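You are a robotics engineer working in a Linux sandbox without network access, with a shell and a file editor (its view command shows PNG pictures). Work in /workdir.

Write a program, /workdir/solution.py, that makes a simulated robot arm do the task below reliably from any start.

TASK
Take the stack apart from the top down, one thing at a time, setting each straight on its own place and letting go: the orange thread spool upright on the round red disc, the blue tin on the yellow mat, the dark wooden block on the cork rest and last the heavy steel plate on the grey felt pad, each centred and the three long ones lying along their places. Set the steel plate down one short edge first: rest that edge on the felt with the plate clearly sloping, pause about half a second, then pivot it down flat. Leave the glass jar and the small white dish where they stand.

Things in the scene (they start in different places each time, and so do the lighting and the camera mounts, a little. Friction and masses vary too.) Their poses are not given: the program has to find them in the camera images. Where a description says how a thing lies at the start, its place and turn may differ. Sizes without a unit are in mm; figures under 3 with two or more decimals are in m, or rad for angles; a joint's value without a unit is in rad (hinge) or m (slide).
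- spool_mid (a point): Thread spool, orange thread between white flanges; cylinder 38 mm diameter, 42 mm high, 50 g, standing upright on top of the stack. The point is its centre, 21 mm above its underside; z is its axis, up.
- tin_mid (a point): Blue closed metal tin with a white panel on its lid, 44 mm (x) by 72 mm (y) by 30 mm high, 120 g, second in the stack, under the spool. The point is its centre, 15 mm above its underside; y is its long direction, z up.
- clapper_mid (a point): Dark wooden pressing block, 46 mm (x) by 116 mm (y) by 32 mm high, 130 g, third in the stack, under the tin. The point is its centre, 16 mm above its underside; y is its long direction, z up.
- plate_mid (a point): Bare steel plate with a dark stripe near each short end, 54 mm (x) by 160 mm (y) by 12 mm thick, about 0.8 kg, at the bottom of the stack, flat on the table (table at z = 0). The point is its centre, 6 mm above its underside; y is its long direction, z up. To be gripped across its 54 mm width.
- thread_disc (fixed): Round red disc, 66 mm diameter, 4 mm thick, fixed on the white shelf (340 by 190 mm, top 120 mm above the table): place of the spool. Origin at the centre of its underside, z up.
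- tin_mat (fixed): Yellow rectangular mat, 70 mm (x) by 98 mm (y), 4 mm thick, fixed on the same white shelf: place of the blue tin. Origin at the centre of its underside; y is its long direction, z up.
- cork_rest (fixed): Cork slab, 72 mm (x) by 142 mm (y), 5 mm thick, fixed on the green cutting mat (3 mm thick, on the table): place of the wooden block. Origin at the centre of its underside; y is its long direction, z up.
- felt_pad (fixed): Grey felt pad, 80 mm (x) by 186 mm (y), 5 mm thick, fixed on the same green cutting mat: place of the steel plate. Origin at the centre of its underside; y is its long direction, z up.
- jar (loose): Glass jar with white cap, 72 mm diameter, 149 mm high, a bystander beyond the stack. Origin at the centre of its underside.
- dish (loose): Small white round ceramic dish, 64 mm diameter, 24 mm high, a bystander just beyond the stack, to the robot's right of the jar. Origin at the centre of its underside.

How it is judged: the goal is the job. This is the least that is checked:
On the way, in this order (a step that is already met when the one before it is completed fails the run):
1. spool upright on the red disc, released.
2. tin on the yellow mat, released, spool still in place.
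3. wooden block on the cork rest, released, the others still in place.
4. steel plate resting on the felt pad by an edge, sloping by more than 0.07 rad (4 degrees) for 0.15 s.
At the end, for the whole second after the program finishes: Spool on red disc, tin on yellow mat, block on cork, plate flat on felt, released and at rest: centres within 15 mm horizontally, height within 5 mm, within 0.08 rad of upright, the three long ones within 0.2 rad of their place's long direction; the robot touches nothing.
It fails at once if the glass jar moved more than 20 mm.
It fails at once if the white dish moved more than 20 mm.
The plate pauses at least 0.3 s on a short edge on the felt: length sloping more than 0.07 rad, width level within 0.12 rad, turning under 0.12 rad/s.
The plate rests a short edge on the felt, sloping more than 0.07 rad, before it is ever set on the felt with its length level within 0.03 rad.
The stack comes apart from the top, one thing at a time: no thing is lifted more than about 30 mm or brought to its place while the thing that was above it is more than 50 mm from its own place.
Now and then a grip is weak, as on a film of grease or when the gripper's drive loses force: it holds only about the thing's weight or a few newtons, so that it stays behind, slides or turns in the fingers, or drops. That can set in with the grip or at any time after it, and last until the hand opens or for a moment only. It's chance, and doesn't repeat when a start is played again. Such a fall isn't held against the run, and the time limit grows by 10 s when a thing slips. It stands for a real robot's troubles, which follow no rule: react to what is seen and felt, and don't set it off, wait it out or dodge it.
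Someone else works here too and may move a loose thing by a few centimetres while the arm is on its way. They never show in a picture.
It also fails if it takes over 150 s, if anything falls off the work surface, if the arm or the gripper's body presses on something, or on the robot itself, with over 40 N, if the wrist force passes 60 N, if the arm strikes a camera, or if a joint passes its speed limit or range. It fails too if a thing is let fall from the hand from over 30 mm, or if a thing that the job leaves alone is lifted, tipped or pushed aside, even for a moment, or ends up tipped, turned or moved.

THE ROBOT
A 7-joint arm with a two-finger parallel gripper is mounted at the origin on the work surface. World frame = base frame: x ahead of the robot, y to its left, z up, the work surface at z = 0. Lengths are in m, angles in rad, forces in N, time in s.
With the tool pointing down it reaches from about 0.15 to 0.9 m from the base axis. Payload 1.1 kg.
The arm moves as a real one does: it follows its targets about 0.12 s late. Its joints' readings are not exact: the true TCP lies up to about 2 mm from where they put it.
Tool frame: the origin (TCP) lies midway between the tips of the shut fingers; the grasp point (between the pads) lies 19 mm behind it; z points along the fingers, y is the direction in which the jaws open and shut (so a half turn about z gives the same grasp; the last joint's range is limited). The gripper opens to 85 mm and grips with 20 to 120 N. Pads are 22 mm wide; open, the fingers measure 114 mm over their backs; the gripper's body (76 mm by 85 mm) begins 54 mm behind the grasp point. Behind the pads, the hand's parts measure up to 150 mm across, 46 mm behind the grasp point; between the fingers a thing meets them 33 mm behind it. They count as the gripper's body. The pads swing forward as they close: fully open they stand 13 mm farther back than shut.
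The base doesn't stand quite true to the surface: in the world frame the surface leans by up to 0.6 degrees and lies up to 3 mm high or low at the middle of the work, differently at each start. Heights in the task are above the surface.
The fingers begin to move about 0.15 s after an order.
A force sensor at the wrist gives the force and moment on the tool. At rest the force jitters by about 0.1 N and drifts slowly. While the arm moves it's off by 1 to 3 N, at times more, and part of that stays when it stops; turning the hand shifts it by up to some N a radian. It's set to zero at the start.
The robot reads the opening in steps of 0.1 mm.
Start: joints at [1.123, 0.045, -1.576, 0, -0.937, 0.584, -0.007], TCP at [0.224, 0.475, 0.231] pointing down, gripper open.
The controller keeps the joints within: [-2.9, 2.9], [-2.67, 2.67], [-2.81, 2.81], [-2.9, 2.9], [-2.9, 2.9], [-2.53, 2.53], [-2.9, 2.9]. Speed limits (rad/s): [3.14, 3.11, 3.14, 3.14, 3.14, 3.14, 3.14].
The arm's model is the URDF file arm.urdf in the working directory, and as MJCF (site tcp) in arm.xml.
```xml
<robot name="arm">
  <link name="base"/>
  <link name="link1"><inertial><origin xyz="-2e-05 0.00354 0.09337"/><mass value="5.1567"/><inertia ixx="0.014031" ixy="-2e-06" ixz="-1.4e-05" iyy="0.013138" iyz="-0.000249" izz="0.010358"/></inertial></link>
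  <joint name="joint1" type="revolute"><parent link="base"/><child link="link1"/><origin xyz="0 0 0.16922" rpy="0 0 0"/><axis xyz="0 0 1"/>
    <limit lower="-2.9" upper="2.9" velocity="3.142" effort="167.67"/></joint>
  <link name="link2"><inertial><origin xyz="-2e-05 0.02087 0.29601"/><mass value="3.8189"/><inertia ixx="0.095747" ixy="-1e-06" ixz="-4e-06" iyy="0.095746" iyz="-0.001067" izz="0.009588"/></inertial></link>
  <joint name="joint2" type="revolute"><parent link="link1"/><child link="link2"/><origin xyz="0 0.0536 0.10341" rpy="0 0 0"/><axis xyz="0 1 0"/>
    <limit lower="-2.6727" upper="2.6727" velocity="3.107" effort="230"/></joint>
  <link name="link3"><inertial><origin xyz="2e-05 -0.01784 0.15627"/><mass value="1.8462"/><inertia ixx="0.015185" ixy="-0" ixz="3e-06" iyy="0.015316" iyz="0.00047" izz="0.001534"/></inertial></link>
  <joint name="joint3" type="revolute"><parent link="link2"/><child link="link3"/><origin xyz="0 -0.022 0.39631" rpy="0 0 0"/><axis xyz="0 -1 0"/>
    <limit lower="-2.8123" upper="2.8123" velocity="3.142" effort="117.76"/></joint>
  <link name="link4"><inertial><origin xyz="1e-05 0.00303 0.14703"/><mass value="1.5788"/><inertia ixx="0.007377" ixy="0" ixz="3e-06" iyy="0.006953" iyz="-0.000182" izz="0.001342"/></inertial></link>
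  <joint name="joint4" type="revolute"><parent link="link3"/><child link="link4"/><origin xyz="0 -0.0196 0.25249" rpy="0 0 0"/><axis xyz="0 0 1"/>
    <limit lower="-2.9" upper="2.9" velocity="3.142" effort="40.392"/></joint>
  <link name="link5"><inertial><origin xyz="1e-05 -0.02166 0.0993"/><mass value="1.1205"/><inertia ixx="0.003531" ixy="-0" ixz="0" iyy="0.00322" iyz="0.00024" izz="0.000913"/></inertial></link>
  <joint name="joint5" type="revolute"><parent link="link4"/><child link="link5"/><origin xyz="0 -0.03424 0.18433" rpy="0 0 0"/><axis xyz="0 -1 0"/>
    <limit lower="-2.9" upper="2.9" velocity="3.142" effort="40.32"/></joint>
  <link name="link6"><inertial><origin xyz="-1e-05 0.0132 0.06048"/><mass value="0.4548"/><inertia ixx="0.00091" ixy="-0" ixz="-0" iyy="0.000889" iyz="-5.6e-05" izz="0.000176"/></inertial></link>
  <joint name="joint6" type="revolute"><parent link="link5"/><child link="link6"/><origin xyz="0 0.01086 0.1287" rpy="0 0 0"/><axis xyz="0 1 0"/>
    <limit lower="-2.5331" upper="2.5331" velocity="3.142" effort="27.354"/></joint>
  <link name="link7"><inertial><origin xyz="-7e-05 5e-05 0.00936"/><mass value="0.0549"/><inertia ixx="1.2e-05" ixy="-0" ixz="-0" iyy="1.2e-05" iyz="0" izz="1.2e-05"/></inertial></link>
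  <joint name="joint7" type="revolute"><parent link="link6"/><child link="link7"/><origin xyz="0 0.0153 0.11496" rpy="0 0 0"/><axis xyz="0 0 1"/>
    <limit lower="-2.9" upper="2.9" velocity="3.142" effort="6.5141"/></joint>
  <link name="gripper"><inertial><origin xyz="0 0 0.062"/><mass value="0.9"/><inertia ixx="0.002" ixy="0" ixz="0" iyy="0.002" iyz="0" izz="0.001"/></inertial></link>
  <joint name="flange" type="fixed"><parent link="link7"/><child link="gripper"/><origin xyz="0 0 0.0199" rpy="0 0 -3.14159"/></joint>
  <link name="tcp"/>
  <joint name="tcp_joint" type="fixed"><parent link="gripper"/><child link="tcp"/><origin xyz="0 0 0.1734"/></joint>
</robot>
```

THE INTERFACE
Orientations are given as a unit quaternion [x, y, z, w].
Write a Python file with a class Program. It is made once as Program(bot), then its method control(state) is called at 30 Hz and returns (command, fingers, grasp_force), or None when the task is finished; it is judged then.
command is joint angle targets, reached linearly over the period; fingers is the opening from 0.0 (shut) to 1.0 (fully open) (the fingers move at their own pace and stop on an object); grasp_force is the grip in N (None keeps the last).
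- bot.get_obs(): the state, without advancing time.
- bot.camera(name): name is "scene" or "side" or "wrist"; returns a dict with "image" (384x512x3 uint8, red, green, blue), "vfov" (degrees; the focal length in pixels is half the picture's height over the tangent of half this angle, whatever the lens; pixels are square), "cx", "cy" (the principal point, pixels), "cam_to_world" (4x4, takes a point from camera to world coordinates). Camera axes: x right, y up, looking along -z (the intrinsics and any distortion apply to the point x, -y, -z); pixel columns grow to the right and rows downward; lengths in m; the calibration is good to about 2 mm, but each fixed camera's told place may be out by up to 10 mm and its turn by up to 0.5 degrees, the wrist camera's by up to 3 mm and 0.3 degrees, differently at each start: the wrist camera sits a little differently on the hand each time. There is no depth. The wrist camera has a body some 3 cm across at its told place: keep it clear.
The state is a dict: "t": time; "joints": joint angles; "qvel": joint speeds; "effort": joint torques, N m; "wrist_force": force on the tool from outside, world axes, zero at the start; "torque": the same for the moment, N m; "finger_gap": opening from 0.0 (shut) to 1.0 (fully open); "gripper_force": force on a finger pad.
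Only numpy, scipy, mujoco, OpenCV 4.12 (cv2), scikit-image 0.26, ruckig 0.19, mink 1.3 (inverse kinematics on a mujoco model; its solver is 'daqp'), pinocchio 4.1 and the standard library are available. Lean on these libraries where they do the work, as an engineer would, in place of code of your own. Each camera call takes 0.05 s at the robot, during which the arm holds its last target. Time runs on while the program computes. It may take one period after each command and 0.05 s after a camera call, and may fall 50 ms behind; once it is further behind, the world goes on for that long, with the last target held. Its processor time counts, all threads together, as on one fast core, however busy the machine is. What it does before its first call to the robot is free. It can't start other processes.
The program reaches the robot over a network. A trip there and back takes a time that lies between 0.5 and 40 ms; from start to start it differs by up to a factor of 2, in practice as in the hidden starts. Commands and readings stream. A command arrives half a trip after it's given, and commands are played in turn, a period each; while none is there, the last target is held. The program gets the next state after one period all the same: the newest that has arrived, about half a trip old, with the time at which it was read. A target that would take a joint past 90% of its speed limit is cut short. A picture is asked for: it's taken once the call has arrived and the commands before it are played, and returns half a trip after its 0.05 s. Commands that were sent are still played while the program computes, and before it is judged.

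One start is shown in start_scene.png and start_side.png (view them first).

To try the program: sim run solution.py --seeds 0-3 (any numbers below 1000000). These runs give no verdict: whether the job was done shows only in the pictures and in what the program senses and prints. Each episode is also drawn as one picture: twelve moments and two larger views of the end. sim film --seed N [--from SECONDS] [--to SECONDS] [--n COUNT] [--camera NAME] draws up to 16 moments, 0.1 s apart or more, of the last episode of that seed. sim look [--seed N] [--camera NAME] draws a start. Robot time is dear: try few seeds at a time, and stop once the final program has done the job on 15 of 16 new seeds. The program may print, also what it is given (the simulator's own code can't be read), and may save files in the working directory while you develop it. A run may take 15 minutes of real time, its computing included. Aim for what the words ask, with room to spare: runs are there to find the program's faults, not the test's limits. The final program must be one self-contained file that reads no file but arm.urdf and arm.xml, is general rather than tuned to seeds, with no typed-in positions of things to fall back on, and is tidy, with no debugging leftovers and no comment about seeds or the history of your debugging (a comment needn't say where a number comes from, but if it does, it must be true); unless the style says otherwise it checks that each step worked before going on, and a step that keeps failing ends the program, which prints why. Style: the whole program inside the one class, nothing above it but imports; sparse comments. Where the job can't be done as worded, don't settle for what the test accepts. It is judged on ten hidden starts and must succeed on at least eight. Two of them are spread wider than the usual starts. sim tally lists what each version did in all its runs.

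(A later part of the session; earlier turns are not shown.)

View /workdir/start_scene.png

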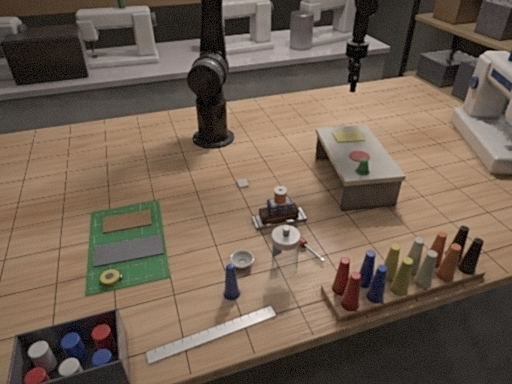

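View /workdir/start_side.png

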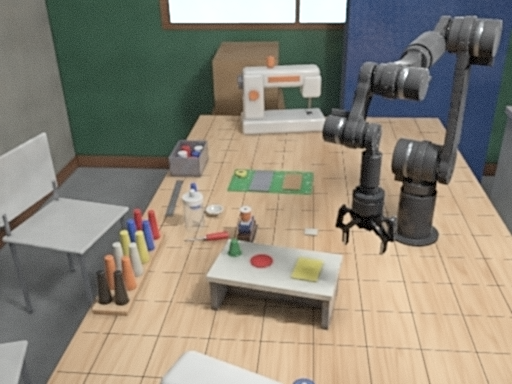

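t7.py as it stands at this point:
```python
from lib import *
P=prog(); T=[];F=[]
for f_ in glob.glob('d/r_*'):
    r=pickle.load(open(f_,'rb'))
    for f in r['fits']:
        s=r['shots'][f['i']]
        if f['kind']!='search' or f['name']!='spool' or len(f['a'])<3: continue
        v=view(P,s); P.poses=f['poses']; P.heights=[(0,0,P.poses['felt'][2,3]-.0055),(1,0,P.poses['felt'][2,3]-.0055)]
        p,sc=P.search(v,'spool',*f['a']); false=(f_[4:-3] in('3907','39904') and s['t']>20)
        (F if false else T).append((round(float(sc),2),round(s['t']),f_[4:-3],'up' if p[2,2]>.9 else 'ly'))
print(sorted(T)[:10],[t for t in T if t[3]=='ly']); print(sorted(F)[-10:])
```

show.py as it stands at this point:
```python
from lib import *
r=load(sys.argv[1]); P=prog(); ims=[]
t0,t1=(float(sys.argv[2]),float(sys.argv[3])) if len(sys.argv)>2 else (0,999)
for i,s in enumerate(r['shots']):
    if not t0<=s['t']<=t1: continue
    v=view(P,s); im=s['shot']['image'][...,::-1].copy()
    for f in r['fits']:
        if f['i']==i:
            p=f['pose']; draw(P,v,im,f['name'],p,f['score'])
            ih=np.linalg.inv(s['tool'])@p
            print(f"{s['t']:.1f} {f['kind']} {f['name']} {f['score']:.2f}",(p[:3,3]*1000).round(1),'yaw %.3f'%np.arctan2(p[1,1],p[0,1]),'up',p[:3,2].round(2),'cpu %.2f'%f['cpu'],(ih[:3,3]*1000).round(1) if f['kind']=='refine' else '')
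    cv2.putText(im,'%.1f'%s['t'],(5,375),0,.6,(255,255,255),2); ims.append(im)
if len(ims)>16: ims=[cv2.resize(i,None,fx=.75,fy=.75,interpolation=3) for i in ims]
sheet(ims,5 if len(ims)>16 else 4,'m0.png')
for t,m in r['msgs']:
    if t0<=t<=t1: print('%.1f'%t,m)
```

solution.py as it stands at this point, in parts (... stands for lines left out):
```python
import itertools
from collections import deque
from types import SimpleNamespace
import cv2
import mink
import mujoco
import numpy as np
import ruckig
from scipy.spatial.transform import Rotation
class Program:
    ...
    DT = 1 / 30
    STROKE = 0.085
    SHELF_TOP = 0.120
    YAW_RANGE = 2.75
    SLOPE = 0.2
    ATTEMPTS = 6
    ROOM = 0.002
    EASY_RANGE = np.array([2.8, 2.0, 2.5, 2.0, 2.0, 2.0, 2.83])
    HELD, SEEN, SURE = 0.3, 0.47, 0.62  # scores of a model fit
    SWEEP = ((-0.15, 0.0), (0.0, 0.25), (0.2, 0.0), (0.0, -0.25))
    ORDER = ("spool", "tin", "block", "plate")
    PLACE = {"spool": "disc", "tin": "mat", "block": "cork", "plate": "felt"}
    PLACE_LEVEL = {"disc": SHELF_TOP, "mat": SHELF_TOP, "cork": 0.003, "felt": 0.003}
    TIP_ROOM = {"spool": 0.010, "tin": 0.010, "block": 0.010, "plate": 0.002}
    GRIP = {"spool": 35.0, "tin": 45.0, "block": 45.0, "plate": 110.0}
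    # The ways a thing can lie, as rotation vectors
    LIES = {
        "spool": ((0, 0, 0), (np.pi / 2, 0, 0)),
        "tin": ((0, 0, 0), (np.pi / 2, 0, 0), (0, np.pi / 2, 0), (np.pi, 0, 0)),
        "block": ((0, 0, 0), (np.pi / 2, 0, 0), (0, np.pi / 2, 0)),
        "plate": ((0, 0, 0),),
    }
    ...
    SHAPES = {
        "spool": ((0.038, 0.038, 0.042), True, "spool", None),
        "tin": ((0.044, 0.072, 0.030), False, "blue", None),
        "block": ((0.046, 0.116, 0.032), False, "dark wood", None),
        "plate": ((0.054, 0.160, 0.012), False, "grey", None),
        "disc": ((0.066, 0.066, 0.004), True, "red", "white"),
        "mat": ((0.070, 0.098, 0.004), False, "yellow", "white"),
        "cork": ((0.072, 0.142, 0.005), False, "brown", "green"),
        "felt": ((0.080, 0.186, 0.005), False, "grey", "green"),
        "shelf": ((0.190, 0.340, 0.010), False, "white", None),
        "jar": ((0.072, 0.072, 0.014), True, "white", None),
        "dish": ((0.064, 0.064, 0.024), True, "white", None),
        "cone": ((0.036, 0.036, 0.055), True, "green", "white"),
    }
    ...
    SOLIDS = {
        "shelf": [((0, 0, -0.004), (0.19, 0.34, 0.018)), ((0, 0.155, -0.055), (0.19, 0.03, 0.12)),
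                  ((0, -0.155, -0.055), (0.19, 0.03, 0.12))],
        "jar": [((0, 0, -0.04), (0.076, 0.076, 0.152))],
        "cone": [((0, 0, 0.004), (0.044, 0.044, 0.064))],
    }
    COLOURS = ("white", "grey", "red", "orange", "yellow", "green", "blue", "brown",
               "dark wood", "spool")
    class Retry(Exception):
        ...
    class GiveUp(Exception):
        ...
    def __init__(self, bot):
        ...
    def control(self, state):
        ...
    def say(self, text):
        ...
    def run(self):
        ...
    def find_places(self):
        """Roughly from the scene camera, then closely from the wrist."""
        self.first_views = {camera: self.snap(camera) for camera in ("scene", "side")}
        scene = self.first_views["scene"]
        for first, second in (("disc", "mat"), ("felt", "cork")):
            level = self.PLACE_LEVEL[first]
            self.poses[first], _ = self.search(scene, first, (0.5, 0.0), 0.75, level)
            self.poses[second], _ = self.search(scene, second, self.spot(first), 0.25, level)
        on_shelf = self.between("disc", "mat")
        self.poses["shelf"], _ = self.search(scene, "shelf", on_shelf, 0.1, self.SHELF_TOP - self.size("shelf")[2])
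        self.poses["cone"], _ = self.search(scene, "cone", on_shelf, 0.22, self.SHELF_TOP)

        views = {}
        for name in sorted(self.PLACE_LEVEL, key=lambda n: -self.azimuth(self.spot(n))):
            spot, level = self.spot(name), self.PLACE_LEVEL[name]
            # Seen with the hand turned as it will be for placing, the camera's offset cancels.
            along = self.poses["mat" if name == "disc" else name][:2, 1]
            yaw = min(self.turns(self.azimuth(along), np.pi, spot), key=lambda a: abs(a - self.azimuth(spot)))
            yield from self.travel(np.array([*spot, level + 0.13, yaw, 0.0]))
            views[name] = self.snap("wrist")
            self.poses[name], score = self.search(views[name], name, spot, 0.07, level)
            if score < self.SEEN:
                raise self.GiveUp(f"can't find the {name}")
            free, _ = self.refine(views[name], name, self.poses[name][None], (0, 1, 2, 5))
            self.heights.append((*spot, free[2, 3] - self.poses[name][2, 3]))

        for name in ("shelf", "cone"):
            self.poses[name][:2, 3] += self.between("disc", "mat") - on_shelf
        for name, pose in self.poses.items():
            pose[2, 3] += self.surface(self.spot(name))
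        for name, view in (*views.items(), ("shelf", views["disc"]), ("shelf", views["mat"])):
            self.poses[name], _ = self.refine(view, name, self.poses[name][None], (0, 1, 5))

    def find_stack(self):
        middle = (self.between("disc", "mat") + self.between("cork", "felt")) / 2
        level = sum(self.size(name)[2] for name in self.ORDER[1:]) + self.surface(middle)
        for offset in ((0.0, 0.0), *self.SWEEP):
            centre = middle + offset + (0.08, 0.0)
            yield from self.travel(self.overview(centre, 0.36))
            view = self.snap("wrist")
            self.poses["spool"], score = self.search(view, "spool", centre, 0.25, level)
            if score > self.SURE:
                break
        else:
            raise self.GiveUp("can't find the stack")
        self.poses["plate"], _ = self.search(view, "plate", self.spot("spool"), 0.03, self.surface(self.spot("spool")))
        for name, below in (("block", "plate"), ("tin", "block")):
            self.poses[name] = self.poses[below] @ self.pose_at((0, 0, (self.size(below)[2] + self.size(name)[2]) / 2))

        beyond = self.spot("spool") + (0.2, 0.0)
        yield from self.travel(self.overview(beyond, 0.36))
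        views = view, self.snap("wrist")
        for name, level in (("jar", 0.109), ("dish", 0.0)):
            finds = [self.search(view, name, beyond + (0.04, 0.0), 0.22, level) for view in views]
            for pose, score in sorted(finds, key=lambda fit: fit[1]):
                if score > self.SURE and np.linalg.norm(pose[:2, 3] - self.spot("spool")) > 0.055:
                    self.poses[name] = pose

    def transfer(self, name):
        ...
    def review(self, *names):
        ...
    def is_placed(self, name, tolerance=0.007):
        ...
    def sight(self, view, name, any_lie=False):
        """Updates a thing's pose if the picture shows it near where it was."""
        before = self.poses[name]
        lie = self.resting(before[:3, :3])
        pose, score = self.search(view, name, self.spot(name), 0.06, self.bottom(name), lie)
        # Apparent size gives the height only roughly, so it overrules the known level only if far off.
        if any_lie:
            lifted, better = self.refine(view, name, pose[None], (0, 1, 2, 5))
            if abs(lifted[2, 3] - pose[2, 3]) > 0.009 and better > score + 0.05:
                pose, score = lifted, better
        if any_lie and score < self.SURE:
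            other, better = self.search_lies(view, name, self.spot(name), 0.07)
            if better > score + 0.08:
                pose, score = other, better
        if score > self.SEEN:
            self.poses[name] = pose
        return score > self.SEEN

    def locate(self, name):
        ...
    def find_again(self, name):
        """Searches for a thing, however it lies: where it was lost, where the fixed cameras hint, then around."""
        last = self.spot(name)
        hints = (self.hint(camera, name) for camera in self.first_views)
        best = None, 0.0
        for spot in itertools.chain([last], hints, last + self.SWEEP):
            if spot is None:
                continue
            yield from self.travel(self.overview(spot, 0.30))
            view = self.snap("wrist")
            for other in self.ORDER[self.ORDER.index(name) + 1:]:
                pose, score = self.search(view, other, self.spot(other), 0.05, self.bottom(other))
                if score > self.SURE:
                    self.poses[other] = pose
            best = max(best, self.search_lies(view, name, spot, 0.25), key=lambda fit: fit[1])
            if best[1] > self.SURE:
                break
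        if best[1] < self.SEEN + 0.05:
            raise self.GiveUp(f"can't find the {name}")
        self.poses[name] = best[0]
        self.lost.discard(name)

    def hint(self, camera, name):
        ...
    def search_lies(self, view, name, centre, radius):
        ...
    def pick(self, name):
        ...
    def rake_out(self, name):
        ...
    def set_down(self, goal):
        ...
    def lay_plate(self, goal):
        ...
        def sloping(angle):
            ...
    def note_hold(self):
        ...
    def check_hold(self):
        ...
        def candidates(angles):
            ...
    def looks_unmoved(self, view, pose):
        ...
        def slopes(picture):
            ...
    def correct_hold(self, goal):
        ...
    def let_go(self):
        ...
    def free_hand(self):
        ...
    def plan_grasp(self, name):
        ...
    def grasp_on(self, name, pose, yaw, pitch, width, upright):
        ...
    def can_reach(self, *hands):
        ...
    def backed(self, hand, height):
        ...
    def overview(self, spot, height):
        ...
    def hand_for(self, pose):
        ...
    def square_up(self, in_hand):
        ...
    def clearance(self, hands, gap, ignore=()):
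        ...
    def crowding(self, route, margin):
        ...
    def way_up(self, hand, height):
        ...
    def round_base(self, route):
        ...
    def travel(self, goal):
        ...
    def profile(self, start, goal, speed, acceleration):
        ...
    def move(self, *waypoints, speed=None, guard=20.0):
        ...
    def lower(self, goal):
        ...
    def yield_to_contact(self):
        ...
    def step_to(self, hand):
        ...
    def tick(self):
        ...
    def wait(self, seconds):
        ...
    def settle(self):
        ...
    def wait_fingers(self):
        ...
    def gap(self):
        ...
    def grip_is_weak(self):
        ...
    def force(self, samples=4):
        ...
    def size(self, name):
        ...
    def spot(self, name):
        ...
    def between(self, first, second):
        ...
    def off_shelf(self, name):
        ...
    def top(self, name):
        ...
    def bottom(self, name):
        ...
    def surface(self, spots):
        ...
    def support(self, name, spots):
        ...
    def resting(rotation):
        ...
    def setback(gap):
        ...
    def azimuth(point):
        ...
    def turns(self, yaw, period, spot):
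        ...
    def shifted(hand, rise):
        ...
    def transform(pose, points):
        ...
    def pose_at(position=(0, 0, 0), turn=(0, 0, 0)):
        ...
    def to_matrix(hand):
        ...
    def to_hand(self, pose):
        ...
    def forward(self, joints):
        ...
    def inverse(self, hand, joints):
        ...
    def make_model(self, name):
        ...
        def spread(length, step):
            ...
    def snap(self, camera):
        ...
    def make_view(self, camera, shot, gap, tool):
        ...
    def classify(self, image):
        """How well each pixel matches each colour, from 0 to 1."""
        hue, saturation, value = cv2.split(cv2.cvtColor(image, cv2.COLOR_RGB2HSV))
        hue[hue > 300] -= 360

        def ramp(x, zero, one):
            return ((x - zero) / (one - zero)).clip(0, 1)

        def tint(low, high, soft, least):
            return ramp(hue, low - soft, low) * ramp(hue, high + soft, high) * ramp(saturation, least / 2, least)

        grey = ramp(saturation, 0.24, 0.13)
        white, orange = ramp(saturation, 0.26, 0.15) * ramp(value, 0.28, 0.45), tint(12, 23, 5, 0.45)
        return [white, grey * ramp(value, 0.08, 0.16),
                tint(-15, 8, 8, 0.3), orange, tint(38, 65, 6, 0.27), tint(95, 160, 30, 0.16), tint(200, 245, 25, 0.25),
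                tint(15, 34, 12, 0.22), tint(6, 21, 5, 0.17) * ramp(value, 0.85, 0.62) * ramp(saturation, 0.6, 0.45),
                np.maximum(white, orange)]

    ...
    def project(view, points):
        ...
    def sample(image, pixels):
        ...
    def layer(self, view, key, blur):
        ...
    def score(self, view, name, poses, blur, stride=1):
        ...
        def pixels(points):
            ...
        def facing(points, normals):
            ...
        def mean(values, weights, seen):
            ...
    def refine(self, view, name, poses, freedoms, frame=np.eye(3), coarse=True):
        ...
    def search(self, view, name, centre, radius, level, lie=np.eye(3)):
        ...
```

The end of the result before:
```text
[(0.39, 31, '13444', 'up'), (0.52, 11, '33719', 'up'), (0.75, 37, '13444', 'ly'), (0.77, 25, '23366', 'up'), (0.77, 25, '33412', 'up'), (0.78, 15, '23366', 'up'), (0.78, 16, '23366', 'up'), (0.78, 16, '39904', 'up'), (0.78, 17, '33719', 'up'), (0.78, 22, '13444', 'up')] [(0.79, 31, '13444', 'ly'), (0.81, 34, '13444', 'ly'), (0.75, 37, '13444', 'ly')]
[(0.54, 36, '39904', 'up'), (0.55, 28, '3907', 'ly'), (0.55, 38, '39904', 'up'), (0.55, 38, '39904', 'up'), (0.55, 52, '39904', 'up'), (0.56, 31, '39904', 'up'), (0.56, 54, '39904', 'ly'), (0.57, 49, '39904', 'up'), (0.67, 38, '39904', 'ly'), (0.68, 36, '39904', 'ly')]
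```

```bash
cd /workdir; python - <<'E'
s=open('solution.py').read()
def rep(a,b):
    global s
    assert s.count(a)==1,(a,s.count(a)); s=s.replace(a,b)
rep("tint(12, 23, 5, 0.45)","tint(12, 23, 5, 0.3) * ramp(saturation, 0.34, 0.48)")
rep("    HELD, SEEN, SURE = 0.3, 0.47, 0.62  # scores of a model fit\n","""    # Least scores of a model fit: partly hidden in the fingers, in plain view, and beyond doubt
    HELD = 0.3
    SEEN = {"spool": 0.6, "tin": 0.5, "block": 0.45, "plate": 0.55}
    SURE = {"spool": 0.68, "tin": 0.65, "block": 0.6, "plate": 0.65}
""")
rep('''            if score < self.SEEN:
                raise self.GiveUp(f"can't find the {name}")
            free''','''            if score < 0.5:
                raise self.GiveUp(f"can't find the {name}")
            free''')
rep('''level)
            if score > self.SURE:
                break''','''level)
            if score > self.SURE["spool"]:
                break''')
rep("if score > self.SURE and np","if score > 0.62 and np")
rep("any_lie and score < self.SURE","any_lie and score < self.SURE[name]")
rep('''        if score > self.SEEN:
            self.poses[name] = pose
        return score > self.SEEN''','''        if score > self.SEEN[name]:
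            self.poses[name] = pose
        return score > self.SEEN[name]''')
rep("                if score > self.SURE:\n","                if score > self.SURE[other]:\n")
rep("best[1] > self.SURE:","best[1] > self.SURE[name]:")
rep("best[1] < self.SEEN + 0.05","best[1] < self.SEEN[name]")
open('solution.py','w').write(s)
E
grep -n "SEEN\|SURE" solution.py; python t7.py
cat > inject2.py <<'E'

Dev = Program
class Program(Dev):
    def set_down(s,goal):
        if not hasattr(s,'todo'): s.todo=dict(DROPS)
        n=s.held
        if n in s.todo:
            turn=s.todo.pop(n)
            if s.azimuth(s.spot('shelf'))*s.tag_sign()<0: turn=turn
            away=s.off_shelf(n); g=goal@s.pose_at(turn=(0,0,turn))
            g[:2,3]=s.spot('shelf')+away*.103; g[2,3]=s.top('shelf')+s.size(n)[2]/2+.003
            if abs(s.hand_for(g)[3]-s.azimuth(g[:2,3]))>2.5: g=g@s.pose_at(turn=(0,0,np.pi))
            yield from s.travel(s.shifted(s.hand_for(g),.02)); yield from s.move(s.hand_for(g))
            s.say(f'INJECT tumble {n}'); s.held=None; s.opening=.085
            yield from s.wait(.8); s.poses[n]=g; s.lost.add(n); raise s.Retry('injected')
        yield from super().set_down(goal)
    def tag_sign(s): return 1
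    def transfer(s,n):
        yield from super().transfer(n)
        if n==LAST: raise s.GiveUp('test over')
E
cat > inj2.sh <<'E'
(cat solution.py devtail.py; echo "DROPS=$2; LAST='$3'"; cat inject2.py) > devinj2.py; sim run devinj2.py --seeds $1
E
sh inj2.sh 14,15 "dict(spool=0,tin=0)" tin;  sh inj2.sh 16 "dict(tin=1.57,block=1.57)" block
```

```text
31:    SEEN = {"spool": 0.6, "tin": 0.5, "block": 0.45, "plate": 0.55}
32:    SURE = {"spool": 0.68, "tin": 0.65, "block": 0.6, "plate": 0.65}
168:            if score > self.SURE["spool"]:
241:        if any_lie and score < self.SURE[name]:
245:        if score > self.SEEN[name]:
247:        return score > self.SEEN[name]
280:                if score > self.SURE[other]:
283:            if best[1] > self.SURE[name]:
285:        if best[1] < self.SEEN[name]:
[(0.39, 31, '13444', 'up'), (0.52, 11, '33719', 'up'), (0.73, 37, '13444', 'ly'), (0.76, 16, '23366', 'up'), (0.76, 16, '39904', 'up'), (0.76, 17, '33719', 'up'), (0.76, 25, '23366', 'up'), (0.76, 31, '13444', 'ly'), (0.77, 15, '23366', 'up'), (0.77, 22, '13444', 'up')] [(0.76, 31, '13444', 'ly'), (0.8, 34, '13444', 'ly'), (0.73, 37, '13444', 'ly')]
[(0.54, 36, '39904', 'up'), (0.55, 28, '3907', 'ly'), (0.55, 38, '39904', 'up'), (0.55, 38, '39904', 'up'), (0.55, 52, '39904', 'up'), (0.55, 54, '39904', 'ly'), (0.56, 31, '39904', 'up'), (0.57, 49, '39904', 'up'), (0.67, 38, '39904', 'ly'), (0.7, 36, '39904', 'ly')]
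seed 14: ran (35.93 s, 3.12 s of it while the program computed)
  peaks (forces smoothed over 0.04 s; joint_speed as a share of its limit): {'wrist_N': 7.66, 'joint_speed': 0.59}
  printed:
    tag 26955
    [ 21.1 s] INJECT tumble spool
    [ 21.9 s] spool: injected
    [ 34.2 s] giving up: can't find the spool
seed 15: ran (40.75 s, 1.62 s of it while the program computed)
  peaks (forces smoothed over 0.04 s; joint_speed as a share of its limit): {'wrist_N': 9.97, 'joint_speed': 0.46}
  printed:
    tag 12231
    [ 18.7 s] spool: it doesn't sit right in the fingers
    [ 30.3 s] INJECT tumble spool
    [ 31.1 s] spool: injected
    [ 39.3 s] giving up: the spool is out of reach
seed 14 drawn, picture: /workdir/pics/film_32_14.png
seed 15 drawn, picture: /workdir/pics/film_32_15.png
2 run
seed 16: ran (92.96 s, 1.49 s of it while the program computed)
  peaks (forces smoothed over 0.04 s; joint_speed as a share of its limit): {'wrist_N': 10.78, 'joint_speed': 0.62}
  printed:
    tag 39686
    [ 25.2 s] the spool is in its place
    [ 30.9 s] hold tin (0.46, 27) slid 17.3 turn 0.00
    [ 30.9 s] tin: it doesn't sit right in the fingers
    [ 39.5 s] INJECT tumble tin
    [ 40.3 s] tin: injected
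    [ 47.0 s] drawing the tin away from the shelf
    [ 58.5 s] drawing the tin away from the shelf
    [ 76.0 s] tin: it isn't centred in the fingers
    [ 86.5 s] tin: it isn't centred in the fingers
    [ 91.5 s] giving up: the tin isn't in its place after 6 attempts
seed 16 drawn, picture: /workdir/pics/film_33_16.png
1 run
```

```bash
cd /workdir; python show.py 39686 40 95 | grep -v "refine\|block\|plate"; cp m0.png m1.png; python show.py 26955 21 40 | grep "spool"; cp m0.png a.png; python show.py 12231 16 60 | grep "spool"; python -c "
import cv2,numpy as np
cv2.imwrite('m0.png',np.vstack([cv2.imread('a.png'),cv2.imread('m0.png')]))"
```

View /workdir/m0.png

View /workdir/m1.png

```text
43.8 search tin 0.49 [ 492.7 -260.4   20.1] yaw 2.852 up [0. 0. 1.] cpu 0.05 
43.8 search tin 0.60 [ 504.7 -270.1   41. ] yaw 1.302 up [-0.27 -0.96  0.  ] cpu 0.07 
43.8 search tin 0.75 [ 494.  -258.5   27. ] yaw -0.276 up [-0.27 -0.96  0.  ] cpu 0.06 
43.8 search tin 0.63 [ 492.9 -260.9   20. ] yaw -0.258 up [ 0. -0. -1.] cpu 0.05 
47.0 search tin 0.54 [ 494.3 -259.6   27. ] yaw -0.302 up [-0.3  -0.95 -0.  ] cpu 0.07 
47.0 search tin 0.40 [ 492.5 -268.    20. ] yaw 2.529 up [0. 0. 1.] cpu 0.05 
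47.0 search tin 0.37 [ 486.8 -242.    40.9] yaw -1.002 up [-0.54  0.84  0.  ] cpu 0.06 
47.0 search tin 0.53 [ 494.5 -259.7   27. ] yaw 2.833 up [0.3  0.95 0.  ] cpu 0.06 
47.0 search tin 0.44 [ 493.2 -258.6   20. ] yaw -0.331 up [ 0. -0. -1.] cpu 0.05 
58.5 search tin 0.53 [ 511.5 -206.5   26.8] yaw -0.323 up [-0.32 -0.95 -0.  ] cpu 0.07 
58.5 search tin 0.36 [ 508.9 -216.2   19.8] yaw -3.090 up [0. 0. 1.] cpu 0.05 
58.5 search tin 0.35 [ 504.  -188.7   40.7] yaw -0.993 up [-0.55  0.84  0.  ] cpu 0.06 
58.5 search tin 0.53 [ 511.7 -206.5   26.8] yaw -0.321 up [-0.32 -0.95  0.  ] cpu 0.06 
58.5 search tin 0.46 [ 510.4 -205.4   19.8] yaw -0.316 up [ 0. -0. -1.] cpu 0.05 
70.5 search tin 0.72 [ 520.9 -180.2   26.7] yaw -0.318 up [-0.31 -0.95 -0.  ] cpu 0.08 
73.9 search tin 0.61 [ 518.2 -182.6   26.7] yaw -0.246 up [-0.24 -0.97 -0.  ] cpu 0.08 
81.0 search tin 0.71 [ 522.4 -180.5   26.7] yaw -0.324 up [-0.32 -0.95 -0.  ] cpu 0.08 
84.4 search tin 0.62 [ 519.7 -183.    26.7] yaw -0.252 up [-0.25 -0.97 -0.  ] cpu 0.08 
91.5 search tin 0.71 [ 523.9 -181.2   26.7] yaw -0.329 up [-0.32 -0.95  0.  ] cpu 0.07 
40.3 tin: injected
47.0 drawing the tin away from the shelf
58.5 drawing the tin away from the shelf
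76.0 tin: it isn't centred in the fingers
86.5 tin: it isn't centred in the fingers
91.5 giving up: the tin isn't in its place after 6 attempts
25.8 search spool 0.49 [629.1 -68.2  96.1] yaw 1.571 up [0. 0. 1.] cpu 0.07 
25.8 search spool 0.35 [721.4 -85.8  20.9] yaw 0.847 up [-0.66 -0.75  0.  ] cpu 0.42 
27.3 search spool 0.46 [629.3 -71.9  96.1] yaw 1.571 up [0. 0. 1.] cpu 0.07 
27.3 search spool 0.43 [723.1 -87.2  20.9] yaw 0.774 up [-0.72 -0.7   0.  ] cpu 0.34 
28.9 search spool 0.44 [616.8 -83.7  96.1] yaw 1.571 up [0. 0. 1.] cpu 0.05 
28.9 search spool 0.44 [631.3 -64.9  94.1] yaw -1.928 up [0.35 0.94 0.  ] cpu 0.30 
30.6 search spool 0.52 [632.1 -38.9  96.1] yaw 1.571 up [0. 0. 1.] cpu 0.05 
30.6 search spool 0.41 [790.9   5.1  20.6] yaw 2.561 up [ 0.84 -0.55  0.  ] cpu 0.32 
32.3 search spool 0.47 [636.5 -78.1  96.1] yaw 1.571 up [0. 0. 1.] cpu 0.09 
32.3 search spool 0.41 [ 904.7 -290.8   23.3] yaw -0.614 up [-0.82  0.58  0.  ] cpu 0.39 
34.2 search spool 0.36 [ 759.5 -352.2  143.6] yaw 1.571 up [0. 0. 1.] cpu 0.05 
34.2 search spool 0.42 [ 765.2 -347.5  141.6] yaw 0.178 up [-0.98 -0.18  0.  ] cpu 0.31 
21.1 INJECT tumble spool
21.9 spool: injected
34.2 giving up: can't find the spool
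17.9 refine spool 0.66 [ 452.1 -124.9   93.9] yaw -2.094 up [-0.  0.  1.] cpu 0.01 [  1.   -3.2 -12.3]
17.9 refine spool 0.66 [ 452.1 -124.9   93.9] yaw -2.094 up [-0.  0.  1.] cpu 0.02 [  1.   -3.2 -12.3]
23.2 search spool 0.63 [ 462.  -120.3  111.9] yaw -2.094 up [-0.  0.  1.] cpu 0.05 
23.2 refine spool 0.69 [ 457.9 -122.3  103.4] yaw -2.199 up [-0.  0.  1.] cpu 0.02 [ 6.2  0.5 19. ]
23.2 search spool 0.75 [ 452.1 -126.5   93.2] yaw 1.571 up [0. 0. 1.] cpu 0.04 
23.2 search spool 0.37 [ 436.1 -152.3   17.1] yaw 3.087 up [ 1.   -0.05  0.  ] cpu 0.09 
23.9 search spool 0.76 [ 452.2 -126.4   93.2] yaw 1.571 up [0. 0. 1.] cpu 0.04 
26.1 refine spool 0.67 [ 450.8 -125.8   93.2] yaw -2.094 up [-0.  0.  1.] cpu 0.01 [  0.   -1.5 -12.3]
26.1 refine spool 0.64 [ 449.6 -124.2   93.2] yaw -2.094 up [-0.  0.  1.] cpu 0.01 [  0.7  -3.3 -12.3]
34.9 search spool 0.40 [363.9  18.3  20.3] yaw 1.571 up [0. 0. 1.] cpu 0.06 
34.9 search spool 0.68 [358.9 110.1  19. ] yaw -1.767 up [0.2  0.98 0.  ] cpu 0.38 
36.4 search spool 0.51 [364.3   5.9  20.2] yaw 1.571 up [0. 0. 1.] cpu 0.05 
36.4 search spool 0.84 [362.7 116.5  19. ] yaw 1.432 up [-0.14 -0.99  0.  ] cpu 0.33 
39.3 search spool 0.69 [365.2 106.   19. ] yaw 0.000 up [-0.97  0.24 -0.  ] cpu 0.11 
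39.3 refine spool 0.70 [364.7 105.7  18. ] yaw 0.000 up [-0.97  0.23 -0.  ] cpu 0.01 [-10.4   3.6  75. ]
18.7 spool: it doesn't sit right in the fingers
30.3 INJECT tumble spool
31.1 spool: injected
39.3 giving up: the spool is out of reach
```

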